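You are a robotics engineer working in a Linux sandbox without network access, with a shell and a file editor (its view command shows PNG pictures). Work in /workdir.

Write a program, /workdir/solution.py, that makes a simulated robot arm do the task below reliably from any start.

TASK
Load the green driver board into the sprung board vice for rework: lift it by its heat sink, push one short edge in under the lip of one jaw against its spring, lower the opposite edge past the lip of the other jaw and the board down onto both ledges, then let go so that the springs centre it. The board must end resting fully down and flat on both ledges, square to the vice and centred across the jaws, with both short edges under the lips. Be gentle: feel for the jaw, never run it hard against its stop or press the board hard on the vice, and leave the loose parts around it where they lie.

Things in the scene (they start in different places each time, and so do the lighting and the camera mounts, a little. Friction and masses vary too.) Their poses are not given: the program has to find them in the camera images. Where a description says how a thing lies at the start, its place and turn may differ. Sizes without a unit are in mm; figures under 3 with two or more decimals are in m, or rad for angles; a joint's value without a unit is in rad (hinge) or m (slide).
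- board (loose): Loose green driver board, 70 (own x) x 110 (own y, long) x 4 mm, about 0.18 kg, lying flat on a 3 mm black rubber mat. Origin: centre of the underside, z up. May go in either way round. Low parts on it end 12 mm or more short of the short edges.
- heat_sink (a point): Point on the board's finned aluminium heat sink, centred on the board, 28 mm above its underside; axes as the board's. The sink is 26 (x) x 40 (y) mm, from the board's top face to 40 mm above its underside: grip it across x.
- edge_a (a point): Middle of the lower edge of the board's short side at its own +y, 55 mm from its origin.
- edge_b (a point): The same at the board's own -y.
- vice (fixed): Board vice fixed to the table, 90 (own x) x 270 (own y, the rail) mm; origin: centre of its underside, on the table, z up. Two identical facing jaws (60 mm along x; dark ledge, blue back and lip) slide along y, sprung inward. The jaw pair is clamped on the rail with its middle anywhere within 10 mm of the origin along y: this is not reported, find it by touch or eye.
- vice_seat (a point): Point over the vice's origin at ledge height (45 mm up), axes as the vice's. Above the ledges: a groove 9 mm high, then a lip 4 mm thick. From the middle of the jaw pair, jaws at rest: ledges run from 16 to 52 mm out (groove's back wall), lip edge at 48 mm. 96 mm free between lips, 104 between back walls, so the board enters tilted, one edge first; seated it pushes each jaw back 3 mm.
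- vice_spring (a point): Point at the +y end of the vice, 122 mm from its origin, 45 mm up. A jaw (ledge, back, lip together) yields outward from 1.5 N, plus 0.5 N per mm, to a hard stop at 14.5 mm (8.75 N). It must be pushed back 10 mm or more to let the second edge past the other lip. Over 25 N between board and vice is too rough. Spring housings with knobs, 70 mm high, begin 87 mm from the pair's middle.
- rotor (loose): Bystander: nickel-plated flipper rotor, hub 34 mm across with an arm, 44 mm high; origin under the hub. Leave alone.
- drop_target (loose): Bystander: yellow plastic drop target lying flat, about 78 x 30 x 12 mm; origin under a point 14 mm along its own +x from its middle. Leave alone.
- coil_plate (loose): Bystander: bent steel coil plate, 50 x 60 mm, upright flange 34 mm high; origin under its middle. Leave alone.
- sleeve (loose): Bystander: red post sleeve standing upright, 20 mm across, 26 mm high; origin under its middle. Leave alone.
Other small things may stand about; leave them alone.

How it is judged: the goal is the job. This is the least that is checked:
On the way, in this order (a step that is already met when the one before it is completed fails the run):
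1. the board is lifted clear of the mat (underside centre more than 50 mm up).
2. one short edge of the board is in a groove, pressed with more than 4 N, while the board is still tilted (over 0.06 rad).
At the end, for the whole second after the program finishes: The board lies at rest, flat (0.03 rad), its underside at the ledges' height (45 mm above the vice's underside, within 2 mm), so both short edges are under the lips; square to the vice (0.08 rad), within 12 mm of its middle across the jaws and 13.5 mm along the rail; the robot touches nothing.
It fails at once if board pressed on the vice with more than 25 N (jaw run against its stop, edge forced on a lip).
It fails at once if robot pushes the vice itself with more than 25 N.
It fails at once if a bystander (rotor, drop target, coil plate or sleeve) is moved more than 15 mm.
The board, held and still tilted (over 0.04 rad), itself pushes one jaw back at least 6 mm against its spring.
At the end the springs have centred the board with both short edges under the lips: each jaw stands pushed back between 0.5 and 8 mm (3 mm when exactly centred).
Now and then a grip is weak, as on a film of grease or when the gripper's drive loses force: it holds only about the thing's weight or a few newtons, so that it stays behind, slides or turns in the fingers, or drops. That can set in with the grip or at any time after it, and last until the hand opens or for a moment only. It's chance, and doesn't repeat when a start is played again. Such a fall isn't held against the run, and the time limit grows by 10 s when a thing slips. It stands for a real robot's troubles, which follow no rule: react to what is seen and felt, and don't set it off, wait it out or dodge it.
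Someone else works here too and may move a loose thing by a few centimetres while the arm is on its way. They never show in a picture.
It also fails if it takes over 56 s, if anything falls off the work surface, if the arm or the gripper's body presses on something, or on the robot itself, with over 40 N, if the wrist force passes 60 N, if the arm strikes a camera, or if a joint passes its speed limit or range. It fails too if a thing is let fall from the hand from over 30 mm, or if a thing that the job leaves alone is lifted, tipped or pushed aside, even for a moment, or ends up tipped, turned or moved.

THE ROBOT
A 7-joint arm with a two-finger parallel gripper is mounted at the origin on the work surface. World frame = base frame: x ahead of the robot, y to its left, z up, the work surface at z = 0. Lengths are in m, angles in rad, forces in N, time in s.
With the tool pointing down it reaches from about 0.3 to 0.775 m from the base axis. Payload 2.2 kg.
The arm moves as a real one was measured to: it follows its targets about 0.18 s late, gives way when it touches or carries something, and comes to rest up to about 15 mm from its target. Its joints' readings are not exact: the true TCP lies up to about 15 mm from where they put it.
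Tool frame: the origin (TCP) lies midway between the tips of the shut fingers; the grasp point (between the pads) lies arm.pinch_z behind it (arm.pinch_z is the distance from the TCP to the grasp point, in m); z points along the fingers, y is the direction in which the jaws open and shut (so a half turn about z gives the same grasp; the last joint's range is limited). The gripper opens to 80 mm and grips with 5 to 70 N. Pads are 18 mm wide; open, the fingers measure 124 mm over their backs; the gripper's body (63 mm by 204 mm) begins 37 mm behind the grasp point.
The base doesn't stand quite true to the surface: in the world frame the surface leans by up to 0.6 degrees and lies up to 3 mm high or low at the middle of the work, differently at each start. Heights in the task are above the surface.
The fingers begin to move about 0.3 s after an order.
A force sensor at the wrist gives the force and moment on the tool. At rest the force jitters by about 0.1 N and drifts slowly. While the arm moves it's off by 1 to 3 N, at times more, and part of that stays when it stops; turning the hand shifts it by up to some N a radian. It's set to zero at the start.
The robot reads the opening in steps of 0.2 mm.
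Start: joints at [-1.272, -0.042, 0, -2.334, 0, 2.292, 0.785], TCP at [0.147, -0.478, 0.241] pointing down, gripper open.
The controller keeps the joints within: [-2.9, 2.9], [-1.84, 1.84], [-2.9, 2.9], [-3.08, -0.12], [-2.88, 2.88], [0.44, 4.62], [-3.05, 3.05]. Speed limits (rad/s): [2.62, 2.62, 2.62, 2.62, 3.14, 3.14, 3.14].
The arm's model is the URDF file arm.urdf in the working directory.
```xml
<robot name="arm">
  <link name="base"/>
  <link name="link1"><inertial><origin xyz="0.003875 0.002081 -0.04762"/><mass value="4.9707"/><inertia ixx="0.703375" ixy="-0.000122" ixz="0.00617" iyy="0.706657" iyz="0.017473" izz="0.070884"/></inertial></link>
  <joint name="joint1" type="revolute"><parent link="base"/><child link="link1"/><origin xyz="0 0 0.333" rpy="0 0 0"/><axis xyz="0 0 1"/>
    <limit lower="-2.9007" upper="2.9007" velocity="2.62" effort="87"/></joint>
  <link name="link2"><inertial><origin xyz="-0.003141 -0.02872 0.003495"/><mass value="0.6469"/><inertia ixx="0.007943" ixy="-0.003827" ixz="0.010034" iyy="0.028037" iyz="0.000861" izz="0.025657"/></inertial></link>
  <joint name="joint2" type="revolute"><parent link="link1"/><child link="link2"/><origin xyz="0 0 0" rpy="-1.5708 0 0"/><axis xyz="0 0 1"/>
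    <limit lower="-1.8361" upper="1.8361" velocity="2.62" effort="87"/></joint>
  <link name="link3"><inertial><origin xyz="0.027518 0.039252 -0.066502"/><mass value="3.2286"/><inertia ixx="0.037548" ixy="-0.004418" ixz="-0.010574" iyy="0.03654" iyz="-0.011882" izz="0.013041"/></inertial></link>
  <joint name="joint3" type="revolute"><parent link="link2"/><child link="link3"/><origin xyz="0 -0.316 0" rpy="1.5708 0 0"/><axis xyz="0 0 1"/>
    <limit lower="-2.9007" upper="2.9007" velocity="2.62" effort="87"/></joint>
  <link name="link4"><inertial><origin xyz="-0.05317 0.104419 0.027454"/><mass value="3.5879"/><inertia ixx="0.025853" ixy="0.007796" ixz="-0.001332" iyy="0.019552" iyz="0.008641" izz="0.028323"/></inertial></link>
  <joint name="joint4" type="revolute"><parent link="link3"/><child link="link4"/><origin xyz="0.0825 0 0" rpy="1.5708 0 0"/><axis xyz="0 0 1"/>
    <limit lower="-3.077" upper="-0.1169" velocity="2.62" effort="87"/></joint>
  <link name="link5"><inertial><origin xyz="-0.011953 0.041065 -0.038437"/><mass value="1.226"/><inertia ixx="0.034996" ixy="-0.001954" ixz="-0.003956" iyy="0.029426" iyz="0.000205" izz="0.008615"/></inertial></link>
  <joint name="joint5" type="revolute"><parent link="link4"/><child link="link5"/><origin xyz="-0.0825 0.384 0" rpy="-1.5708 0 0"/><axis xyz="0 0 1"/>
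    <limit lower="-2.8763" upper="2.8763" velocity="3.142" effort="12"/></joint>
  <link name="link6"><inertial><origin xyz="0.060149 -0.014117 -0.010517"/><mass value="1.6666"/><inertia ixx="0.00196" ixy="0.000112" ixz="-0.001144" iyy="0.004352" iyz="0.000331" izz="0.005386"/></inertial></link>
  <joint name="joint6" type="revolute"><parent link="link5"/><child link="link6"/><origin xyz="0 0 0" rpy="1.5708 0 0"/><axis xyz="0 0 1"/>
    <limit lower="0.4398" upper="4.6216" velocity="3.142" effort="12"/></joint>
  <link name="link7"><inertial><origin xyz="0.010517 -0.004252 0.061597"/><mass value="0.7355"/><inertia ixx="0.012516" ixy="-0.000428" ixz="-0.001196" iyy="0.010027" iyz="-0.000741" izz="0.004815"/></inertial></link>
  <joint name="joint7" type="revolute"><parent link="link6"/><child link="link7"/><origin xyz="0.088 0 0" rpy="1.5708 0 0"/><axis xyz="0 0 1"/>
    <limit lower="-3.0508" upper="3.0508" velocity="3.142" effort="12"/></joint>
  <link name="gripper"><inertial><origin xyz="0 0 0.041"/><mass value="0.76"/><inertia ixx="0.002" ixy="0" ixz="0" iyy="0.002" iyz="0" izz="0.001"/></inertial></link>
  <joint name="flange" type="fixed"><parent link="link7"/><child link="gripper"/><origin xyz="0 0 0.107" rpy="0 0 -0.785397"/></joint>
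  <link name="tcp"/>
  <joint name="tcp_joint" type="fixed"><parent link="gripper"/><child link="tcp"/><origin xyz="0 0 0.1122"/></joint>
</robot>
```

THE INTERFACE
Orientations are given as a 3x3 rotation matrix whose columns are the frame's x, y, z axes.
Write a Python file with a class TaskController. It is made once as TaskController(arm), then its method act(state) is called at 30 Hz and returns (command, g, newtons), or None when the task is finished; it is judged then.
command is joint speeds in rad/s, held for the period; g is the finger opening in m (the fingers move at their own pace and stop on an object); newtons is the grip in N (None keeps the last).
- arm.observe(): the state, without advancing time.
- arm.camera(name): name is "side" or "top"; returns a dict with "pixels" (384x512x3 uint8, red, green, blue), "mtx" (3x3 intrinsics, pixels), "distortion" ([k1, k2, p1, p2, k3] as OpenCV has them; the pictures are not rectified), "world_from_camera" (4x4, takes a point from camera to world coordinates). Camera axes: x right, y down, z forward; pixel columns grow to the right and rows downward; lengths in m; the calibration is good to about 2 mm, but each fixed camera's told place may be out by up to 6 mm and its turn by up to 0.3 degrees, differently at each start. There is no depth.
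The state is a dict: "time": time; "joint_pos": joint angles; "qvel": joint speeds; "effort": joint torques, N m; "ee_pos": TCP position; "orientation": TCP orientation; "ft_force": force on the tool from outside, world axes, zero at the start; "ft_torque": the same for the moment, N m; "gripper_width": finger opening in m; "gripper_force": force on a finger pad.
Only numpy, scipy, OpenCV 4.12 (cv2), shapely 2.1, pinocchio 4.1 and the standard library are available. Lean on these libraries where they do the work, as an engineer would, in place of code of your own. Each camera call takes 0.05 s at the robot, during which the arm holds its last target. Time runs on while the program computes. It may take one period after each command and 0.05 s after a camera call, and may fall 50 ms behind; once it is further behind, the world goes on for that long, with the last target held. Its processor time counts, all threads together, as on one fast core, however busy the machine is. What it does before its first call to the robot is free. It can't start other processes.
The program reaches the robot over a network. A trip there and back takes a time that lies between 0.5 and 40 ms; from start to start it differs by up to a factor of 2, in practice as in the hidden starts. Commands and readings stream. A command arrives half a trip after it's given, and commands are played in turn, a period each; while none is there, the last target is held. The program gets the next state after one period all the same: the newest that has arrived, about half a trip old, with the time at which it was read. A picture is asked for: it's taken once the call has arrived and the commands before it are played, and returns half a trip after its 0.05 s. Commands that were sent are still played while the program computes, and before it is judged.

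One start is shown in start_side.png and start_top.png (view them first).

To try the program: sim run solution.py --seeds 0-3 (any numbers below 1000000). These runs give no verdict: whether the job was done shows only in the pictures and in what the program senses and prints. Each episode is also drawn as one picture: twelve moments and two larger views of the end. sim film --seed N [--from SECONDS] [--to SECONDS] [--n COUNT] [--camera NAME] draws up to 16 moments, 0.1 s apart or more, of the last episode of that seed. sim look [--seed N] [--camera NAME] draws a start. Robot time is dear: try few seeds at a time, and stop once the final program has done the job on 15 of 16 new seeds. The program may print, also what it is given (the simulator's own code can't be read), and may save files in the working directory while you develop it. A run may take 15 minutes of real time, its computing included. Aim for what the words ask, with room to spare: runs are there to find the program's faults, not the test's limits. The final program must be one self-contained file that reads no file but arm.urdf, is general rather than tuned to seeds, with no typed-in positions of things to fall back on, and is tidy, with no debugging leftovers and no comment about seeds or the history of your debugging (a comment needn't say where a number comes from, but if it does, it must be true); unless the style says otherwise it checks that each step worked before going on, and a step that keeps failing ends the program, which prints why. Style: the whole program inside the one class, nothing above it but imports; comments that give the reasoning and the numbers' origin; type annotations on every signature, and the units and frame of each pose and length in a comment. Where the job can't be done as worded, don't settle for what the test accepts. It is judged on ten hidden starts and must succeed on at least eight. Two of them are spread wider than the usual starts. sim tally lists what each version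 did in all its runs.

View /workdir/start_side.png

View /workdir/start_top.png

```bash
cd /workdir; ls -la; sim --help; sim run --help; sim look --help; sim film --help; nproc; python3 -c "import matplotlib; print(matplotlib.__version__)"
```

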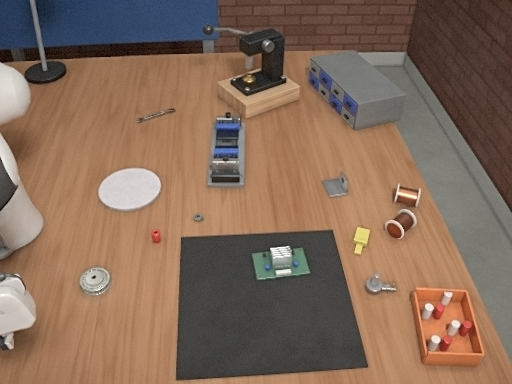

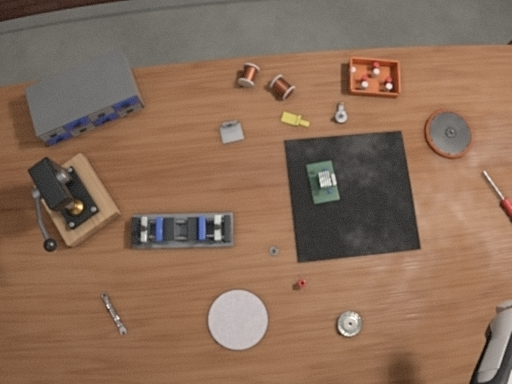

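```text
total 556
drwxr-xr-x  3 agent agent   4096 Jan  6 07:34 .
drwxr-xr-x 23 root  root    4096 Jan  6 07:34 ..
-rw-r--r--  1 agent agent   3568 Jan  1  1970 arm.urdf
drwxr-xr-x  2 agent agent   4096 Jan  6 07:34 pics
-rw-r--r--  1 agent agent 275613 Jan  1  1970 start_side.png
-rw-r--r--  1 agent agent 273724 Jan  1  1970 start_top.png
usage: sim [-h] {run,look,film,tally} ...

positional arguments:
  {run,look,film,tally}

options:
  -h, --help            show this help message and exit
usage: sim run [-h] [--seeds SEEDS] [--film] program

positional arguments:
  program

options:
  -h, --help     show this help message and exit
  --seeds SEEDS
  --film
usage: sim look [-h] [--seed SEED] [--camera CAMERA]

options:
  -h, --help       show this help message and exit
  --seed SEED
  --camera CAMERA
usage: sim film [-h] [--seed SEED] [--from START] [--to STOP] [--n N]
                [--camera CAMERA]

options:
  -h, --help       show this help message and exit
  --seed SEED
  --from START
  --to STOP
  --n N
  --camera CAMERA
4
Traceback (most recent call last):
  File "<string>", line 1, in <module>
    import matplotlib; print(matplotlib.__version__)
    ^^^^^^^^^^^^^^^^^
ModuleNotFoundError: No module named 'matplotlib'
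```

```bash
cd /workdir; mkdir -p data; cat > probe.py <<'E'
import numpy as np, cv2, pickle, time
class TaskController:
    def __init__(self, arm):
        self.arm=arm
        print([a for a in dir(arm) if not a.startswith('_')], arm.pinch_z)
    def act(self,s):
        d={n:self.arm.camera(n) for n in ('side','top')}
        d['top2']=self.arm.camera('top')
        d['s']=s
        key=int(abs(d['top']['world_from_camera'][0,3])*1e7)%100000
        pickle.dump(d,open(f'data/start_{key}.pkl','wb'))
        print(key)
        np.set_printoptions(precision=4,suppress=True)
        for n in ('side','top'):
            print({k:v for k,v in d[n].items() if k!='pixels'})
        print(s)
        return None
E
sim run probe.py --seeds 0-1; ls pics data; for s in 2 3; do sim look --seed $s; done; sim tally
```

```text
seed 0: ran (1.45 s)
  peaks (forces smoothed over 0.04 s; joint_speed as a share of its limit): {'wrist_N': 0.04, 'joint_speed': 0.0}
  printed:
    ['PlanningError', 'camera', 'observe', 'pinch_z'] 0.0088
    37440
    {'mtx': array([[497.2094,   0.    , 253.1592],
           [  0.    , 497.2094, 192.9507],
           [  0.    ,   0.    ,   1.    ]]), 'distortion': array([-0.1152,  0.    ,  0.    ,  0.    ,  0.    ]), 'world_from_camera': array([[ 0.9903, -0.0987,  0.0982,  0.457 ],
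           [-0.1387, -0.6341,  0.7607, -0.8349],
           [-0.0128, -0.767 , -0.6416,  0.8014],
           [ 0.    ,  0.    ,  0.    ,  1.    ]])}
    {'mtx': array([[446.4955,   0.    , 256.1016],
           [  0.    , 446.4955, 189.7448],
           [  0.    ,   0.    ,   1.    ]]), 'distortion': array([-0.18,  0.  ,  0.  ,  0.  ,  0.  ]), 'world_from_camera': array([[ 0.0109, -0.9825,  0.186 ,  0.3537],
           [-0.9999, -0.0098,  0.0067,  0.039 ],
           [-0.0048, -0.1861, -0.9825,  1.1965],
           [ 0.    ,  0.    ,  0.    ,  1.    ]])}
    {'time': 0.0, 'joint_pos': array([-1.2721, -0.0428,  0.0001, -2.3374, -0.    ,  2.2924,  0.7854]), 'qvel': array([-0.0024, -0.0007, -0.0021, -0.0008,  0.0006,  0.0037,  0.0006]), 'effort': array([ -0.0477, -26.7562,  -0.0752,  21.0639,   0.4662,   2.3575,
             0.0205]), 'ee_pos': array([ 0.1468, -0.4767,  0.2404]), 'orientation': array([[ 0.2944, -0.9557, -0.0006],
           [-0.9557, -0.2944,  0.0021],
           [-0.0022,  0.    , -1.    ]]), 'ft_force': array([0., 0., 0.]), 'ft_torque': array([-0.0015, -0.001 , -0.0022]), 'gripper_force': 0.0, 'gripper_width': 0.080541}
seed 1: ran (1.45 s)
  peaks (forces smoothed over 0.04 s; joint_speed as a share of its limit): {'wrist_N': 0.04, 'joint_speed': 0.0}
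  printed:
    ['PlanningError', 'camera', 'observe', 'pinch_z'] 0.0088
    26348
    {'mtx': array([[497.2094,   0.    , 253.1592],
           [  0.    , 497.2094, 192.9507],
           [  0.    ,   0.    ,   1.    ]]), 'distortion': array([-0.1152,  0.    ,  0.    ,  0.    ,  0.    ]), 'world_from_camera': array([[ 0.9951, -0.0737,  0.0665,  0.4799],
           [-0.0982, -0.633 ,  0.7679, -0.8325],
           [-0.0145, -0.7706, -0.6372,  0.8006],
           [ 0.    ,  0.    ,  0.    ,  1.    ]])}
    {'mtx': array([[446.4955,   0.    , 256.1016],
           [  0.    , 446.4955, 189.7448],
           [  0.    ,   0.    ,   1.    ]]), 'distortion': array([-0.18,  0.  ,  0.  ,  0.  ,  0.  ]), 'world_from_camera': array([[ 0.0143, -0.9829,  0.1837,  0.3626],
           [-0.9995, -0.0191, -0.0244,  0.0669],
           [ 0.0275, -0.1832, -0.9827,  1.1773],
           [ 0.    ,  0.    ,  0.    ,  1.    ]])}
    {'time': 0.0, 'joint_pos': array([-1.2721, -0.0428,  0.0001, -2.3375,  0.    ,  2.2924,  0.7854]), 'qvel': array([-0.002 , -0.0003,  0.0025,  0.0017,  0.0012,  0.0014,  0.0012]), 'effort': array([  0.2141, -26.8246,   0.1949,  21.0351,   0.4684,   2.3536,
             0.0203]), 'ee_pos': array([ 0.1468, -0.4767,  0.2404]), 'orientation': array([[ 0.2944, -0.9557, -0.0006],
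           [-0.9557, -0.2944,  0.0021],
           [-0.0022,  0.    , -1.    ]]), 'ft_force': array([0., 0., 0.]), 'ft_torque': array([ 0.0022, -0.0051,  0.0015]), 'gripper_force': 0.0, 'gripper_width': 0.080541}
2 run
data:
start_26348.pkl
start_37440.pkl

pics:
picture: /workdir/pics/look_1.png
picture: /workdir/pics/look_2.png
version 1, probe.py: 2 runs, on seeds 0-1; peak wrist force 0 N, highest fall 0 mm, largest shift of a thing to be left alone 0 mm
The program as it stands hasn't run.
```

```bash
cd /workdir; for s in 4 5 6 7 8 9; do sim look --seed $s; done; python3 -c "
import cv2,glob
for f in sorted(glob.glob('pics/*')): print(f,cv2.imread(f).shape)
"; sim tally
```

View /workdir/pics/look_1.png

```text
picture: /workdir/pics/look_3.png
picture: /workdir/pics/look_4.png
picture: /workdir/pics/look_5.png
picture: /workdir/pics/look_6.png
picture: /workdir/pics/look_7.png
picture: /workdir/pics/look_8.png
pics/look_1.png (384, 512, 3)
pics/look_2.png (384, 512, 3)
pics/look_3.png (384, 512, 3)
pics/look_4.png (384, 512, 3)
pics/look_5.png (384, 512, 3)
pics/look_6.png (384, 512, 3)
pics/look_7.png (384, 512, 3)
pics/look_8.png (384, 512, 3)
version 1, probe.py: 2 runs, on seeds 0-1; peak wrist force 0 N, highest fall 0 mm, largest shift of a thing to be left alone 0 mm
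The program as it stands hasn't run.
```

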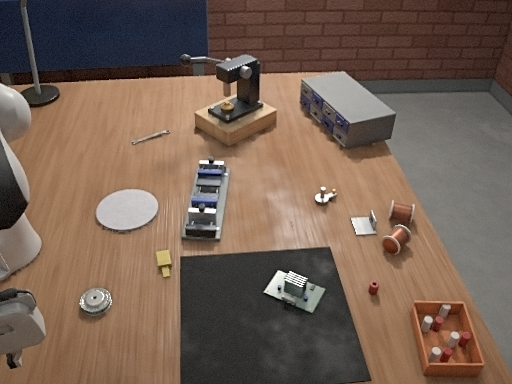

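```bash
cd /workdir; sed -i '/print(s)/d; /print({k/d; /for n in (.side.,.top.):$/d; /dir(arm)/d' probe.py; sim run probe.py --seeds 2-11 | grep -E "^seed|^    [0-9]"; cat > mont.py <<'E'
import pickle,glob,cv2,numpy as np
fs=sorted(glob.glob('data/start_*.pkl'))
for n in ('top','side'):
    ims=[pickle.load(open(f,'rb'))[n]['pixels'][...,::-1].copy() for f in fs]
    for i,f in zip(ims,fs): cv2.putText(i,f[11:-4],(5,20),0,.6,(0,255,255),2)
    cv2.imwrite(f'm_{n}.png',np.vstack([np.hstack(ims[i:i+3]) for i in range(0,12,3)]))
E
python3 mont.py
```

View /workdir/m_top.png

View /workdir/m_side.png

```text
seed 2: ran (1.45 s)
    86377
seed 3: ran (1.45 s)
    76332
seed 4: ran (1.45 s)
    66460
seed 5: ran (1.45 s)
    69597
seed 6: ran (1.45 s)
    69216
seed 7: ran (1.45 s)
    22080
seed 8: ran (1.45 s)
    70805
seed 9: ran (1.45 s)
    56511
seed 10: ran (1.45 s)
    73860
seed 11: ran (1.45 s)
    95527
```

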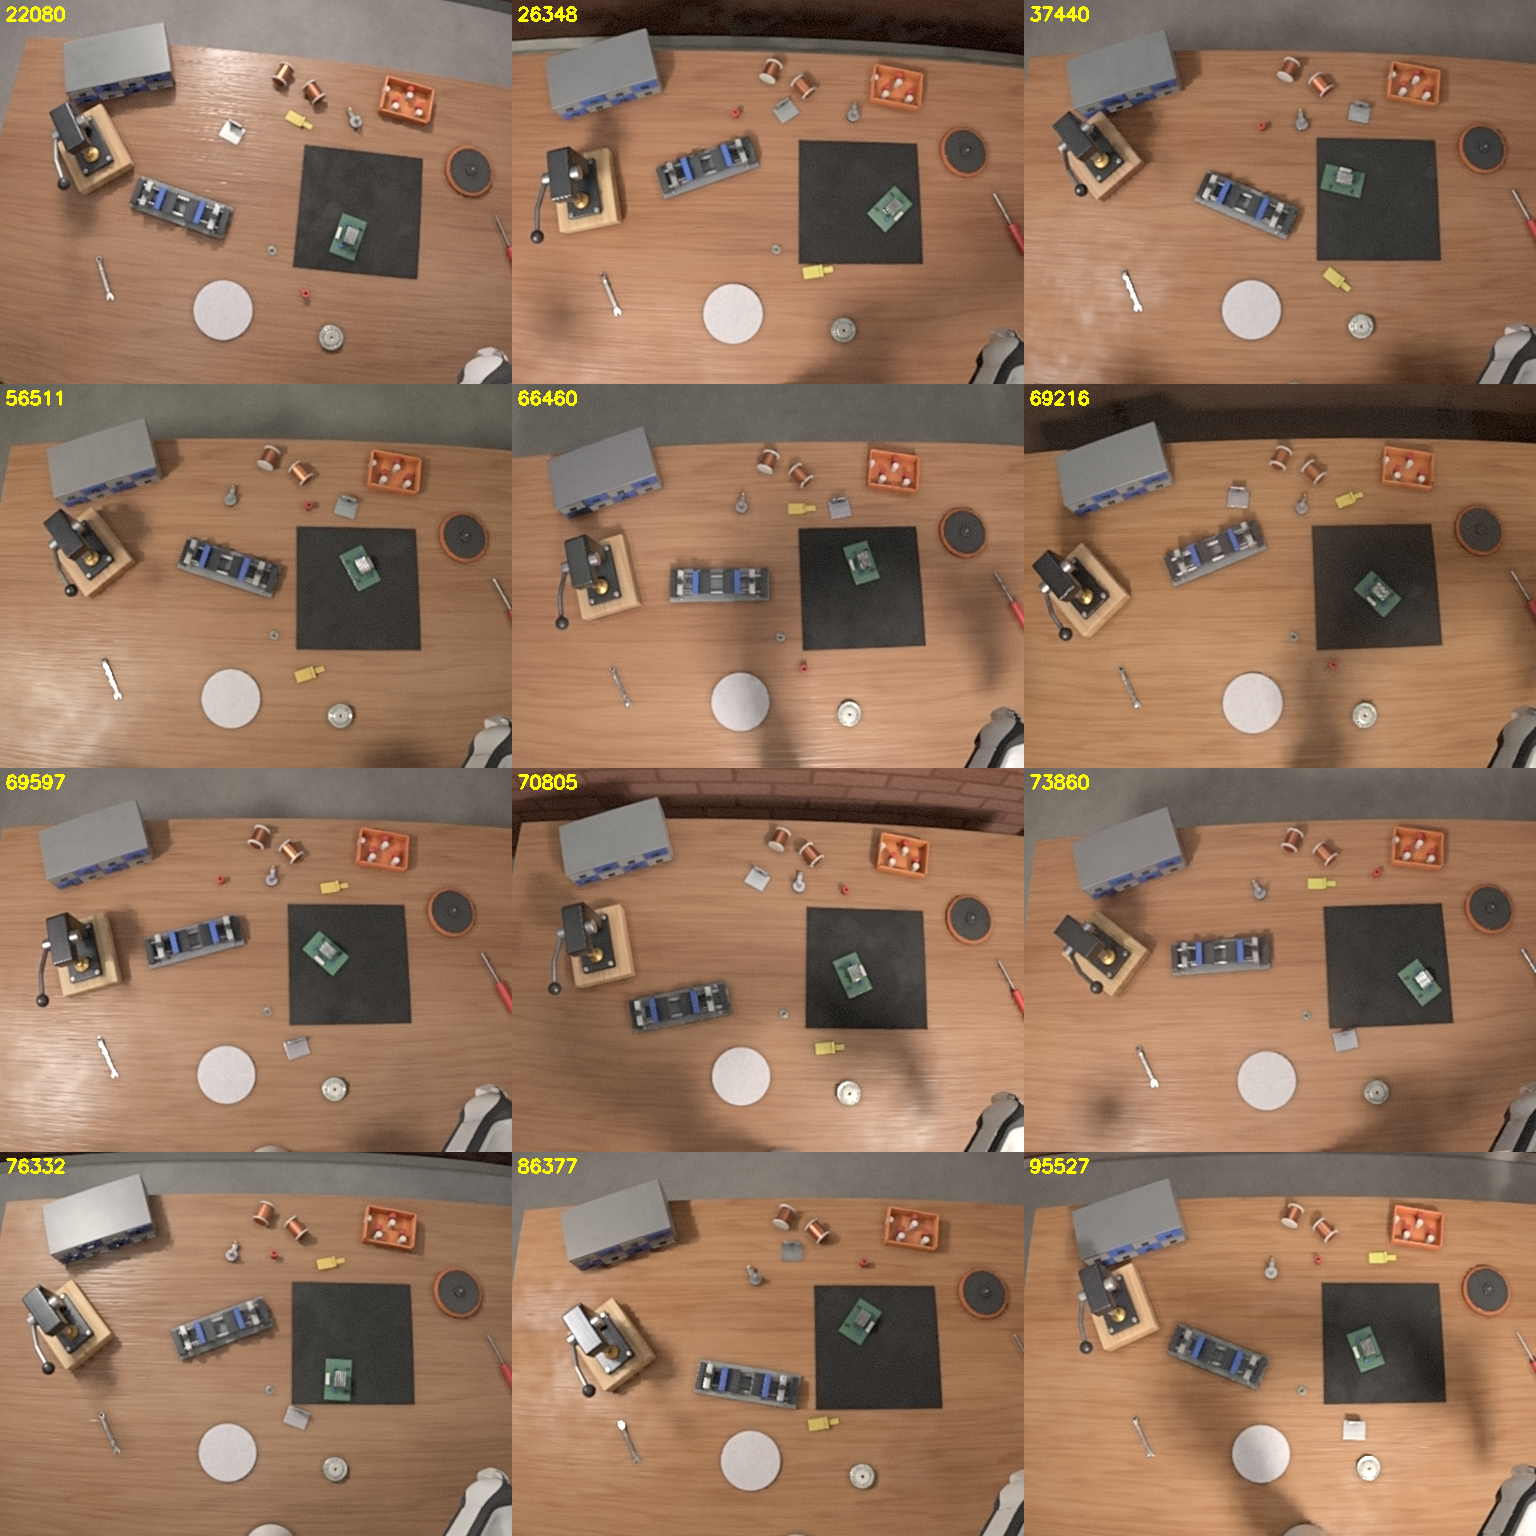

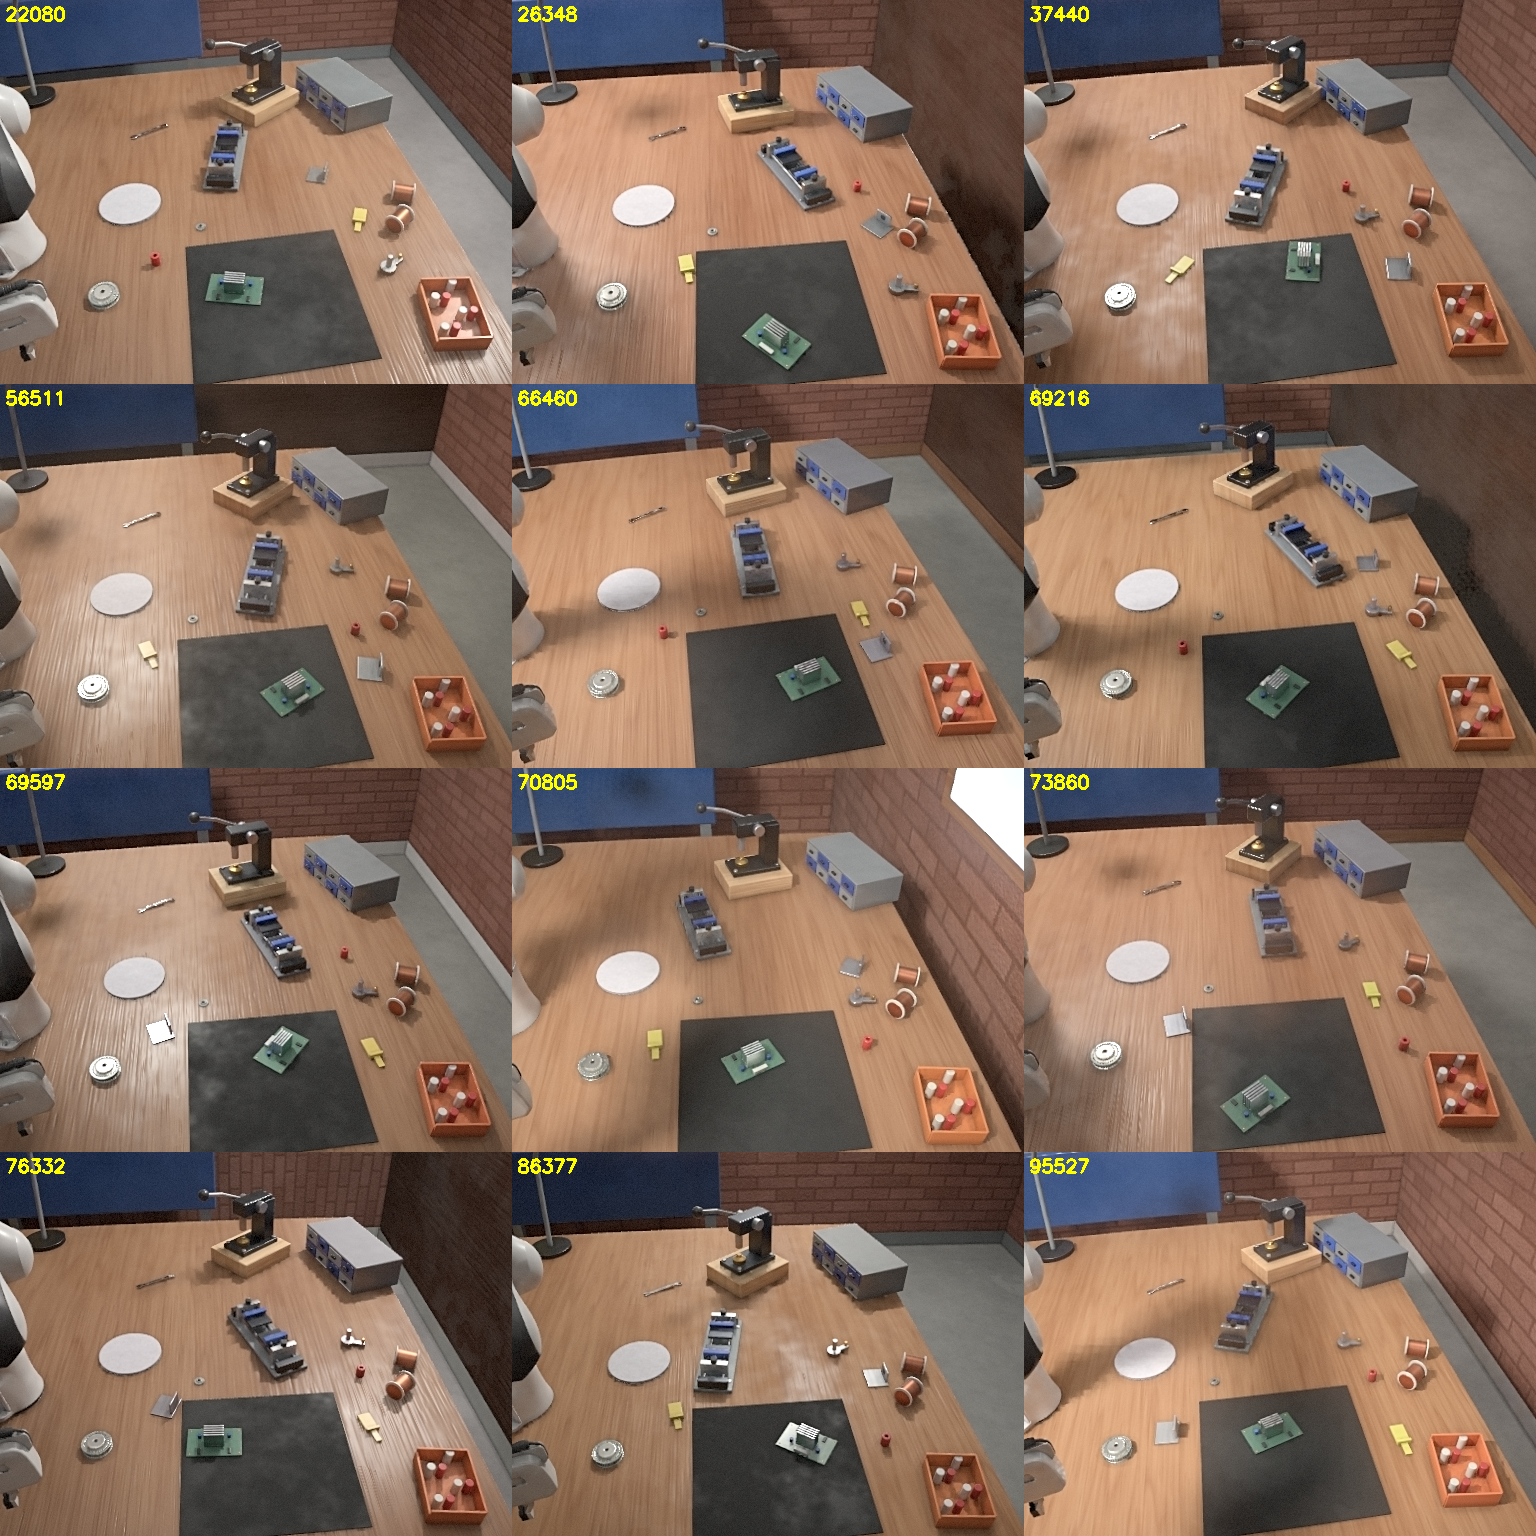

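```bash
cd /workdir; cat > zoom.py <<'E'
import pickle,glob,cv2,numpy as np
def proj(c,P):
    T=np.linalg.inv(c['world_from_camera']);p=P@T[:3,:3].T+T[:3,3];x=p[...,:2]/p[...,2:]
    x=x*(1+c['distortion'][0]*(x**2).sum(-1,keepdims=True));return x*np.diag(c['mtx'])[:2]+c['mtx'][:2,2]
def ortho(c,cx,cy,z,w,h,res):
    X,Y=np.meshgrid(cx+(np.arange(w)-w/2)*res,cy-(np.arange(h)-h/2)*res)
    uv=proj(c,np.stack([X,Y,0*X+z],-1)).astype('f4')
    return cv2.remap(c['pixels'][...,::-1].copy(),uv[...,0],uv[...,1],cv2.INTER_CUBIC)
if __name__=='__main__':
  rows=[]
  for k in ('66460','73860'):
    d=pickle.load(open(f'data/start_{k}.pkl','rb'))
    rows.append(np.hstack([ortho(d[n],.53,.17,.058,380,700,.0005) for n in('top','side')]))
  cv2.imwrite('z.png',np.hstack(rows))
  rows=[]
  for k,cx,cy in (('66460',.58,-.22),('86377',.6,-.2)):
    d=pickle.load(open(f'data/start_{k}.pkl','rb'))
    rows.append(np.hstack([ortho(d[n],cx,cy,.007,600,500,.0004) for n in('top','side')]))
  cv2.imwrite('z2.png',np.vstack(rows))
E
python3 zoom.py
```

View /workdir/z.png

View /workdir/z2.png

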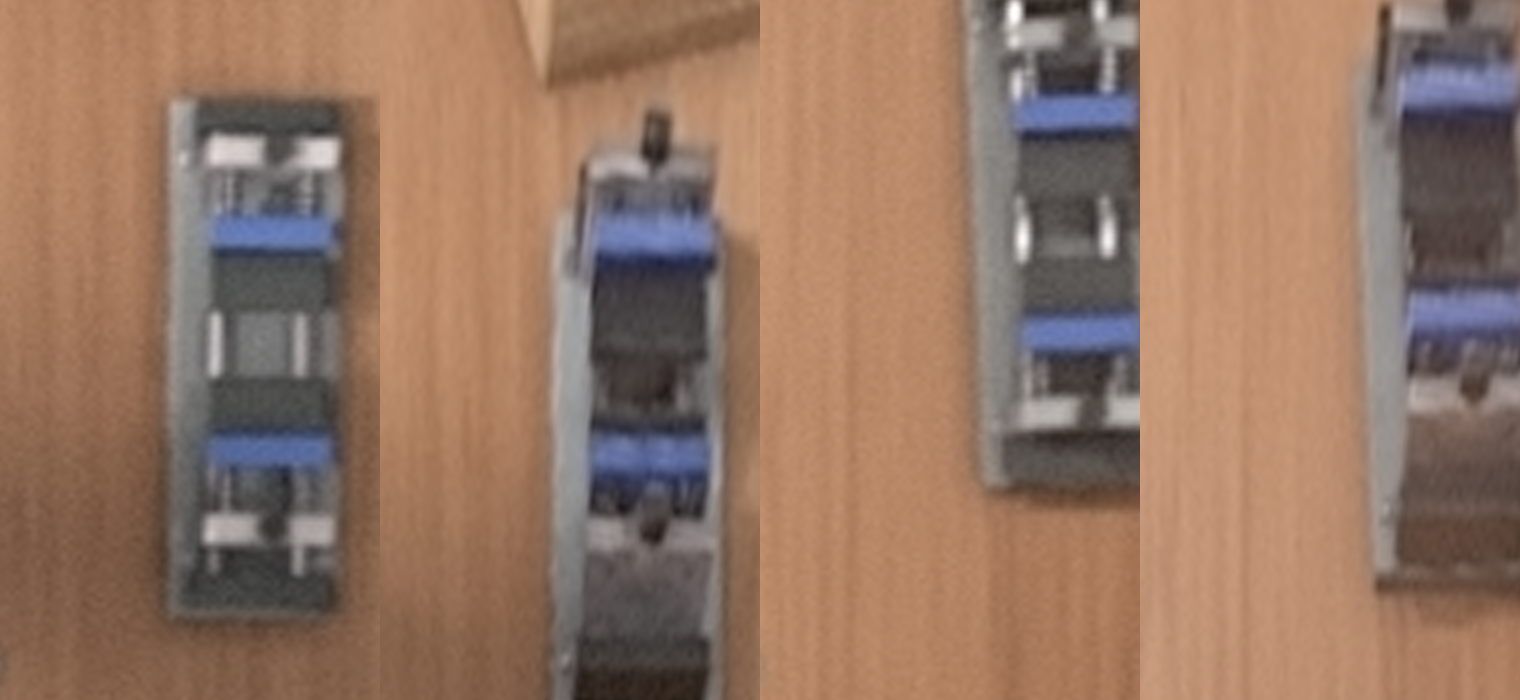

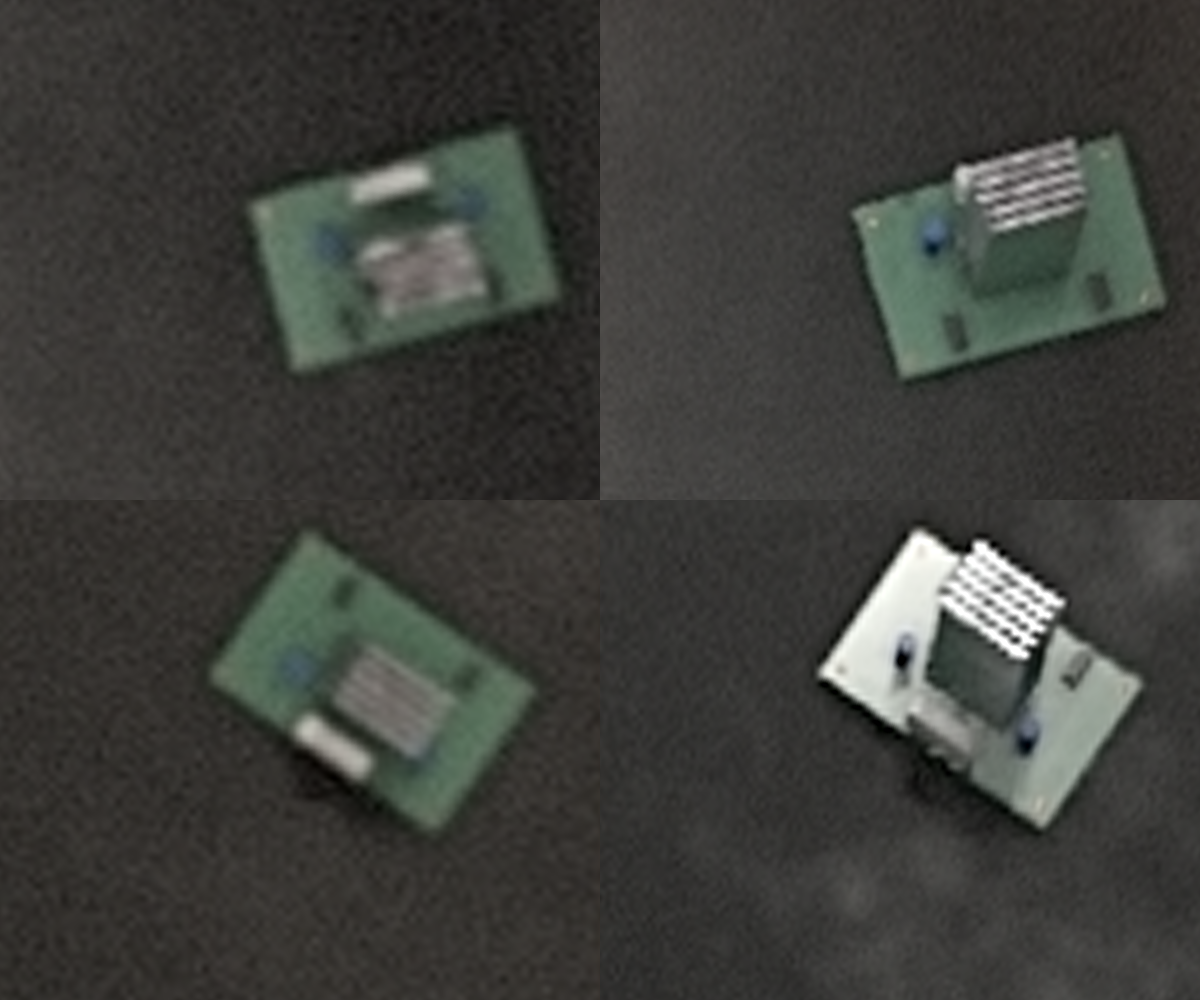

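```bash
cd /workdir; cat > vis.py <<'E'
import numpy as np, cv2
from scipy.spatial.transform import Rotation as Rot
from scipy.optimize import least_squares
from scipy.ndimage import map_coordinates
def proj(c,P):
    T=c['world_from_camera'];p=(P-T[:3,3])@T[:3,:3];x=p[...,:2]/p[...,2:]
    x=x*(1+c['distortion'][0]*(x**2).sum(-1,keepdims=True));return x*np.diag(c['mtx'])[:2]+c['mtx'][:2,2]
def green(c):
    r,g,b=cv2.split(c['pixels'].astype('f4')); return g-.9*r-np.maximum(0,b-g)
def blue(c):
    r,g,b=cv2.split(c['pixels'].astype('f4')); return b-np.maximum(r,g)
def Rz(a): return Rot.from_euler('z',a).as_matrix()
def search(c,f,z,rects,res=.004,n=24):
    xs=np.arange(.2,.86,res);ys=np.arange(-.56,.56,res)
    X,Y=np.meshgrid(xs,ys);uv=proj(c,np.stack([X,Y,0*X+z],-1)).astype('f4')
    o=cv2.remap(f,uv[...,0],uv[...,1],cv2.INTER_LINEAR)
    k=np.arange(-22,23)*res;U,V=np.meshgrid(k,k);best=(-9,)
    for a in np.arange(n)*np.pi/n:
        u=U*np.cos(a)+V*np.sin(a);v=-U*np.sin(a)+V*np.cos(a)
        d=np.min([np.maximum(abs(u)-hx,abs(v-cy)-hy) for cy,hx,hy in rects],0)
        i=(d<0)&(d>-.014);r=(d>.002)&(d<.014)
        s=cv2.filter2D(o,-1,(i/i.sum()-r/r.sum()).astype('f4'))
        _,m,_,l=cv2.minMaxLoc(s)
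        if m>best[0]: best=(m,xs[l[0]],ys[l[1]],a)
    return best
def outline(rects,step=.005):
    P=[];N=[]
    for cy,hx,hy in rects:
        for s in(-1,1):
            for t in np.linspace(-hx+.004,hx-.004,int(2*hx/step)): P.append([t,cy+s*hy,0]);N.append([0,s,0])
            for t in np.linspace(-hy+.004,hy-.004,int(2*hy/step)): P.append([s*hx,cy+t,0]);N.append([s,0,0])
    return np.array(P),np.array(N,float)
def refine(c,f,p,R,rects):
    P,N=outline(rects);p=np.array(p)
    for span in(.008,.005,.004):
        t=np.arange(-span,span+1e-6,.0005)
        W=P@R.T+p;Nw=N@R.T
        def S(o):
            uv=proj(c,W[:,None]+Nw[:,None]*(t+o)[None,:,None]);return map_coordinates(f,[uv[...,1],uv[...,0]],order=1)
        g=S(-.002)-S(.002)
        m=g.max(1);w=np.maximum(g-.6*m[:,None],0)+1e-9;d=(w*t).sum(1)/w.sum(1)
        ok=m>.35*np.percentile(m,70)
        A=np.c_[Nw[:,:2],np.cross(W-p,Nw)[:,2]][ok]
        r=least_squares(lambda x:(A@x-d[ok])*1e3,np.zeros(3),jac=lambda x:A*1e3,loss='soft_l1',f_scale=.7)
        p=p+[*r.x[:2],0];R=Rz(r.x[2])@R
    return p,R,ok.mean(),np.median(abs(r.fun))
BOARD=[(0,.035,.055)];LIPS=[(-.055,.03,.007),(.055,.03,.007)]
def find(c,what):
    f,z,rects=(green(c),.006,BOARD) if what=='b' else (blue(c),.058,LIPS)
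    s,x,y,a=search(c,np.clip(f/30,0,1) if what=='b' else np.clip(f/50,0,1),z,rects)
    p,R,fr,e=refine(c,f,[x,y,z],Rz(a),rects)
    return s,p,np.arctan2(R[1,0],R[0,0]),fr,e
if __name__=='__main__':
    import pickle,glob,time
    np.set_printoptions(precision=1,suppress=True)
    for fn in sorted(glob.glob('data/start_*')):
        d=pickle.load(open(fn,'rb'))
        for w in 'bv':
            t=time.process_time();a,b,c=[find(d[n],w) for n in('top','top2','side')];t=time.process_time()-t
            print(fn[11:16],w,'%.2f %.2f'%(a[0],c[0]),a[1][:2]*1e3,'%.2f'%a[2],'rep',(b[1]-a[1])[:2]*1e3,'%.3f'%(b[2]-a[2]),'side',(c[1]-a[1])[:2]*1e3,'%.3f'%(c[2]-a[2]),'fr %.2f %.2f e %.2f %.2f t %.2f'%(a[3],c[3],a[4],c[4],t/3))
E
python3 vis.py
```

```text
22080 b 0.64 0.58 [ 485.2 -192.2] 1.31 rep [0.1 0. ] -0.005 side [-2.2  4. ] 0.010 fr 1.00 0.92 e 0.69 0.53 t 0.05
22080 v 0.77 0.62 [513.1 256.9] 2.93 rep [0.  0.1] -0.001 side [-4.9  7.8] -0.007 fr 1.00 1.00 e 1.10 1.57 t 0.05
26348 b 0.73 0.69 [ 537.2 -291.9] 0.78 rep [-0.1  0. ] -0.001 side [  3.2 -11.6] -0.007 fr 1.00 0.99 e 0.83 0.47 t 0.05
26348 v 0.80 0.67 [643.3 200.8] 0.36 rep [ 0.1 -0. ] -0.000 side [  1.8 -16. ] 0.000 fr 1.00 1.00 e 1.09 1.64 t 0.05
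37440 b 0.62 0.62 [ 606.8 -122.7] 2.91 rep [ 0.1 -0.1] 0.000 side [-3.7 -0.2] 0.005 fr 1.00 1.00 e 0.98 0.55 t 0.05
37440 v 0.79 0.67 [543.1 143.6] 2.75 rep [-0.2  0.1] 0.002 side [-5.9 -2.4] 0.001 fr 1.00 1.00 e 1.06 1.50 t 0.05
56511 b 0.63 0.56 [ 617.1 -221.1] 2.05 rep [ 0.1 -0.1] -0.002 side [-9.5 -0.6] -0.005 fr 1.00 0.92 e 0.99 0.27 t 0.05
56511 v 0.71 0.57 [618.3 145. ] 2.84 rep [-0.1 -0.1] -0.001 side [-14.2  -5. ] -0.002 fr 1.00 1.00 e 1.12 1.83 t 0.05
66460 b 0.60 0.61 [ 622.1 -220.5] 1.84 rep [ 0.1 -0.1] 0.001 side [ 2.  -1.3] 0.003 fr 1.00 1.00 e 0.86 0.78 t 0.05
66460 v 0.72 0.64 [572.3 174.7] -0.01 rep [ 0. -0.] 0.001 side [-0.3 -3.2] 0.013 fr 1.00 1.00 e 0.97 1.64 t 0.05
69216 b 0.57 0.65 [ 536.4 -222.4] 2.34 rep [ 0.1 -0.1] -0.001 side [ 0.3 10.9] -0.013 fr 1.00 1.00 e 0.98 0.89 t 0.05
69216 v 0.74 0.67 [659.3 210.2] 0.38 rep [-0.1  0. ] 0.000 side [2.  7.8] 0.003 fr 1.00 1.00 e 1.47 1.63 t 0.06
69597 b 0.68 0.64 [ 586.  -153.8] 2.40 rep [ 0.1 -0.1] -0.001 side [0.3 0.8] 0.008 fr 1.00 1.00 e 0.79 0.74 t 0.06
69597 v 0.79 0.63 [622.8 203.2] 0.26 rep [0. 0.] -0.001 side [-2.6  3.8] 0.017 fr 1.00 1.00 e 1.11 1.64 t 0.05
70805 b 0.67 0.64 [ 535.8 -182.9] 1.99 rep [-0.   0.1] -0.001 side [-0.1 -1. ] -0.006 fr 1.00 0.94 e 1.20 0.58 t 0.05
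70805 v 0.67 0.50 [438.2 292.6] 0.24 rep [-0. -0.] -0.000 side [-2.3 -9.3] 0.003 fr 1.00 1.00 e 1.04 2.01 t 0.05
73860 b 0.66 0.55 [ 501.6 -300.1] 2.17 rep [0.1 0. ] -0.002 side [4.2 5.7] -0.005 fr 1.00 0.94 e 0.84 0.48 t 0.05
73860 v 0.73 0.59 [595.8 234.2] 0.04 rep [-0. -0.] -0.002 side [ 1.4 10.3] 0.003 fr 1.00 1.00 e 1.17 2.21 t 0.05
76332 b 0.72 0.67 [ 456.8 -180.4] 1.52 rep [0.1 0.1] 0.001 side [4.5 1. ] 0.014 fr 1.00 0.90 e 1.15 0.26 t 0.05
76332 v 0.76 0.64 [593.6 140. ] 0.37 rep [ 0.1 -0. ] 0.001 side [ 0.6 -5.7] -0.007 fr 1.00 1.00 e 1.02 1.59 t 0.05
86377 b 0.65 0.50 [ 628.8 -173. ] 0.97 rep [-0.1  0. ] -0.001 side [3.4 2.3] -0.003 fr 1.00 0.89 e 0.76 0.29 t 0.05
86377 v 0.78 0.50 [462.8 131.2] 2.98 rep [0. 0.] 0.002 side [0.6 0.5] -0.011 fr 1.00 1.00 e 1.04 1.47 t 0.05
95527 b 0.67 0.63 [ 532.7 -166.4] 1.92 rep [-0.  0.] -0.001 side [7.8 2. ] 0.005 fr 1.00 0.89 e 0.76 0.64 t 0.05
95527 v 0.76 0.56 [513.8 230.4] 2.76 rep [-0. -0.] -0.000 side [ 5.7 -0.4] 0.002 fr 1.00 1.00 e 1.03 1.90 t 0.05
```

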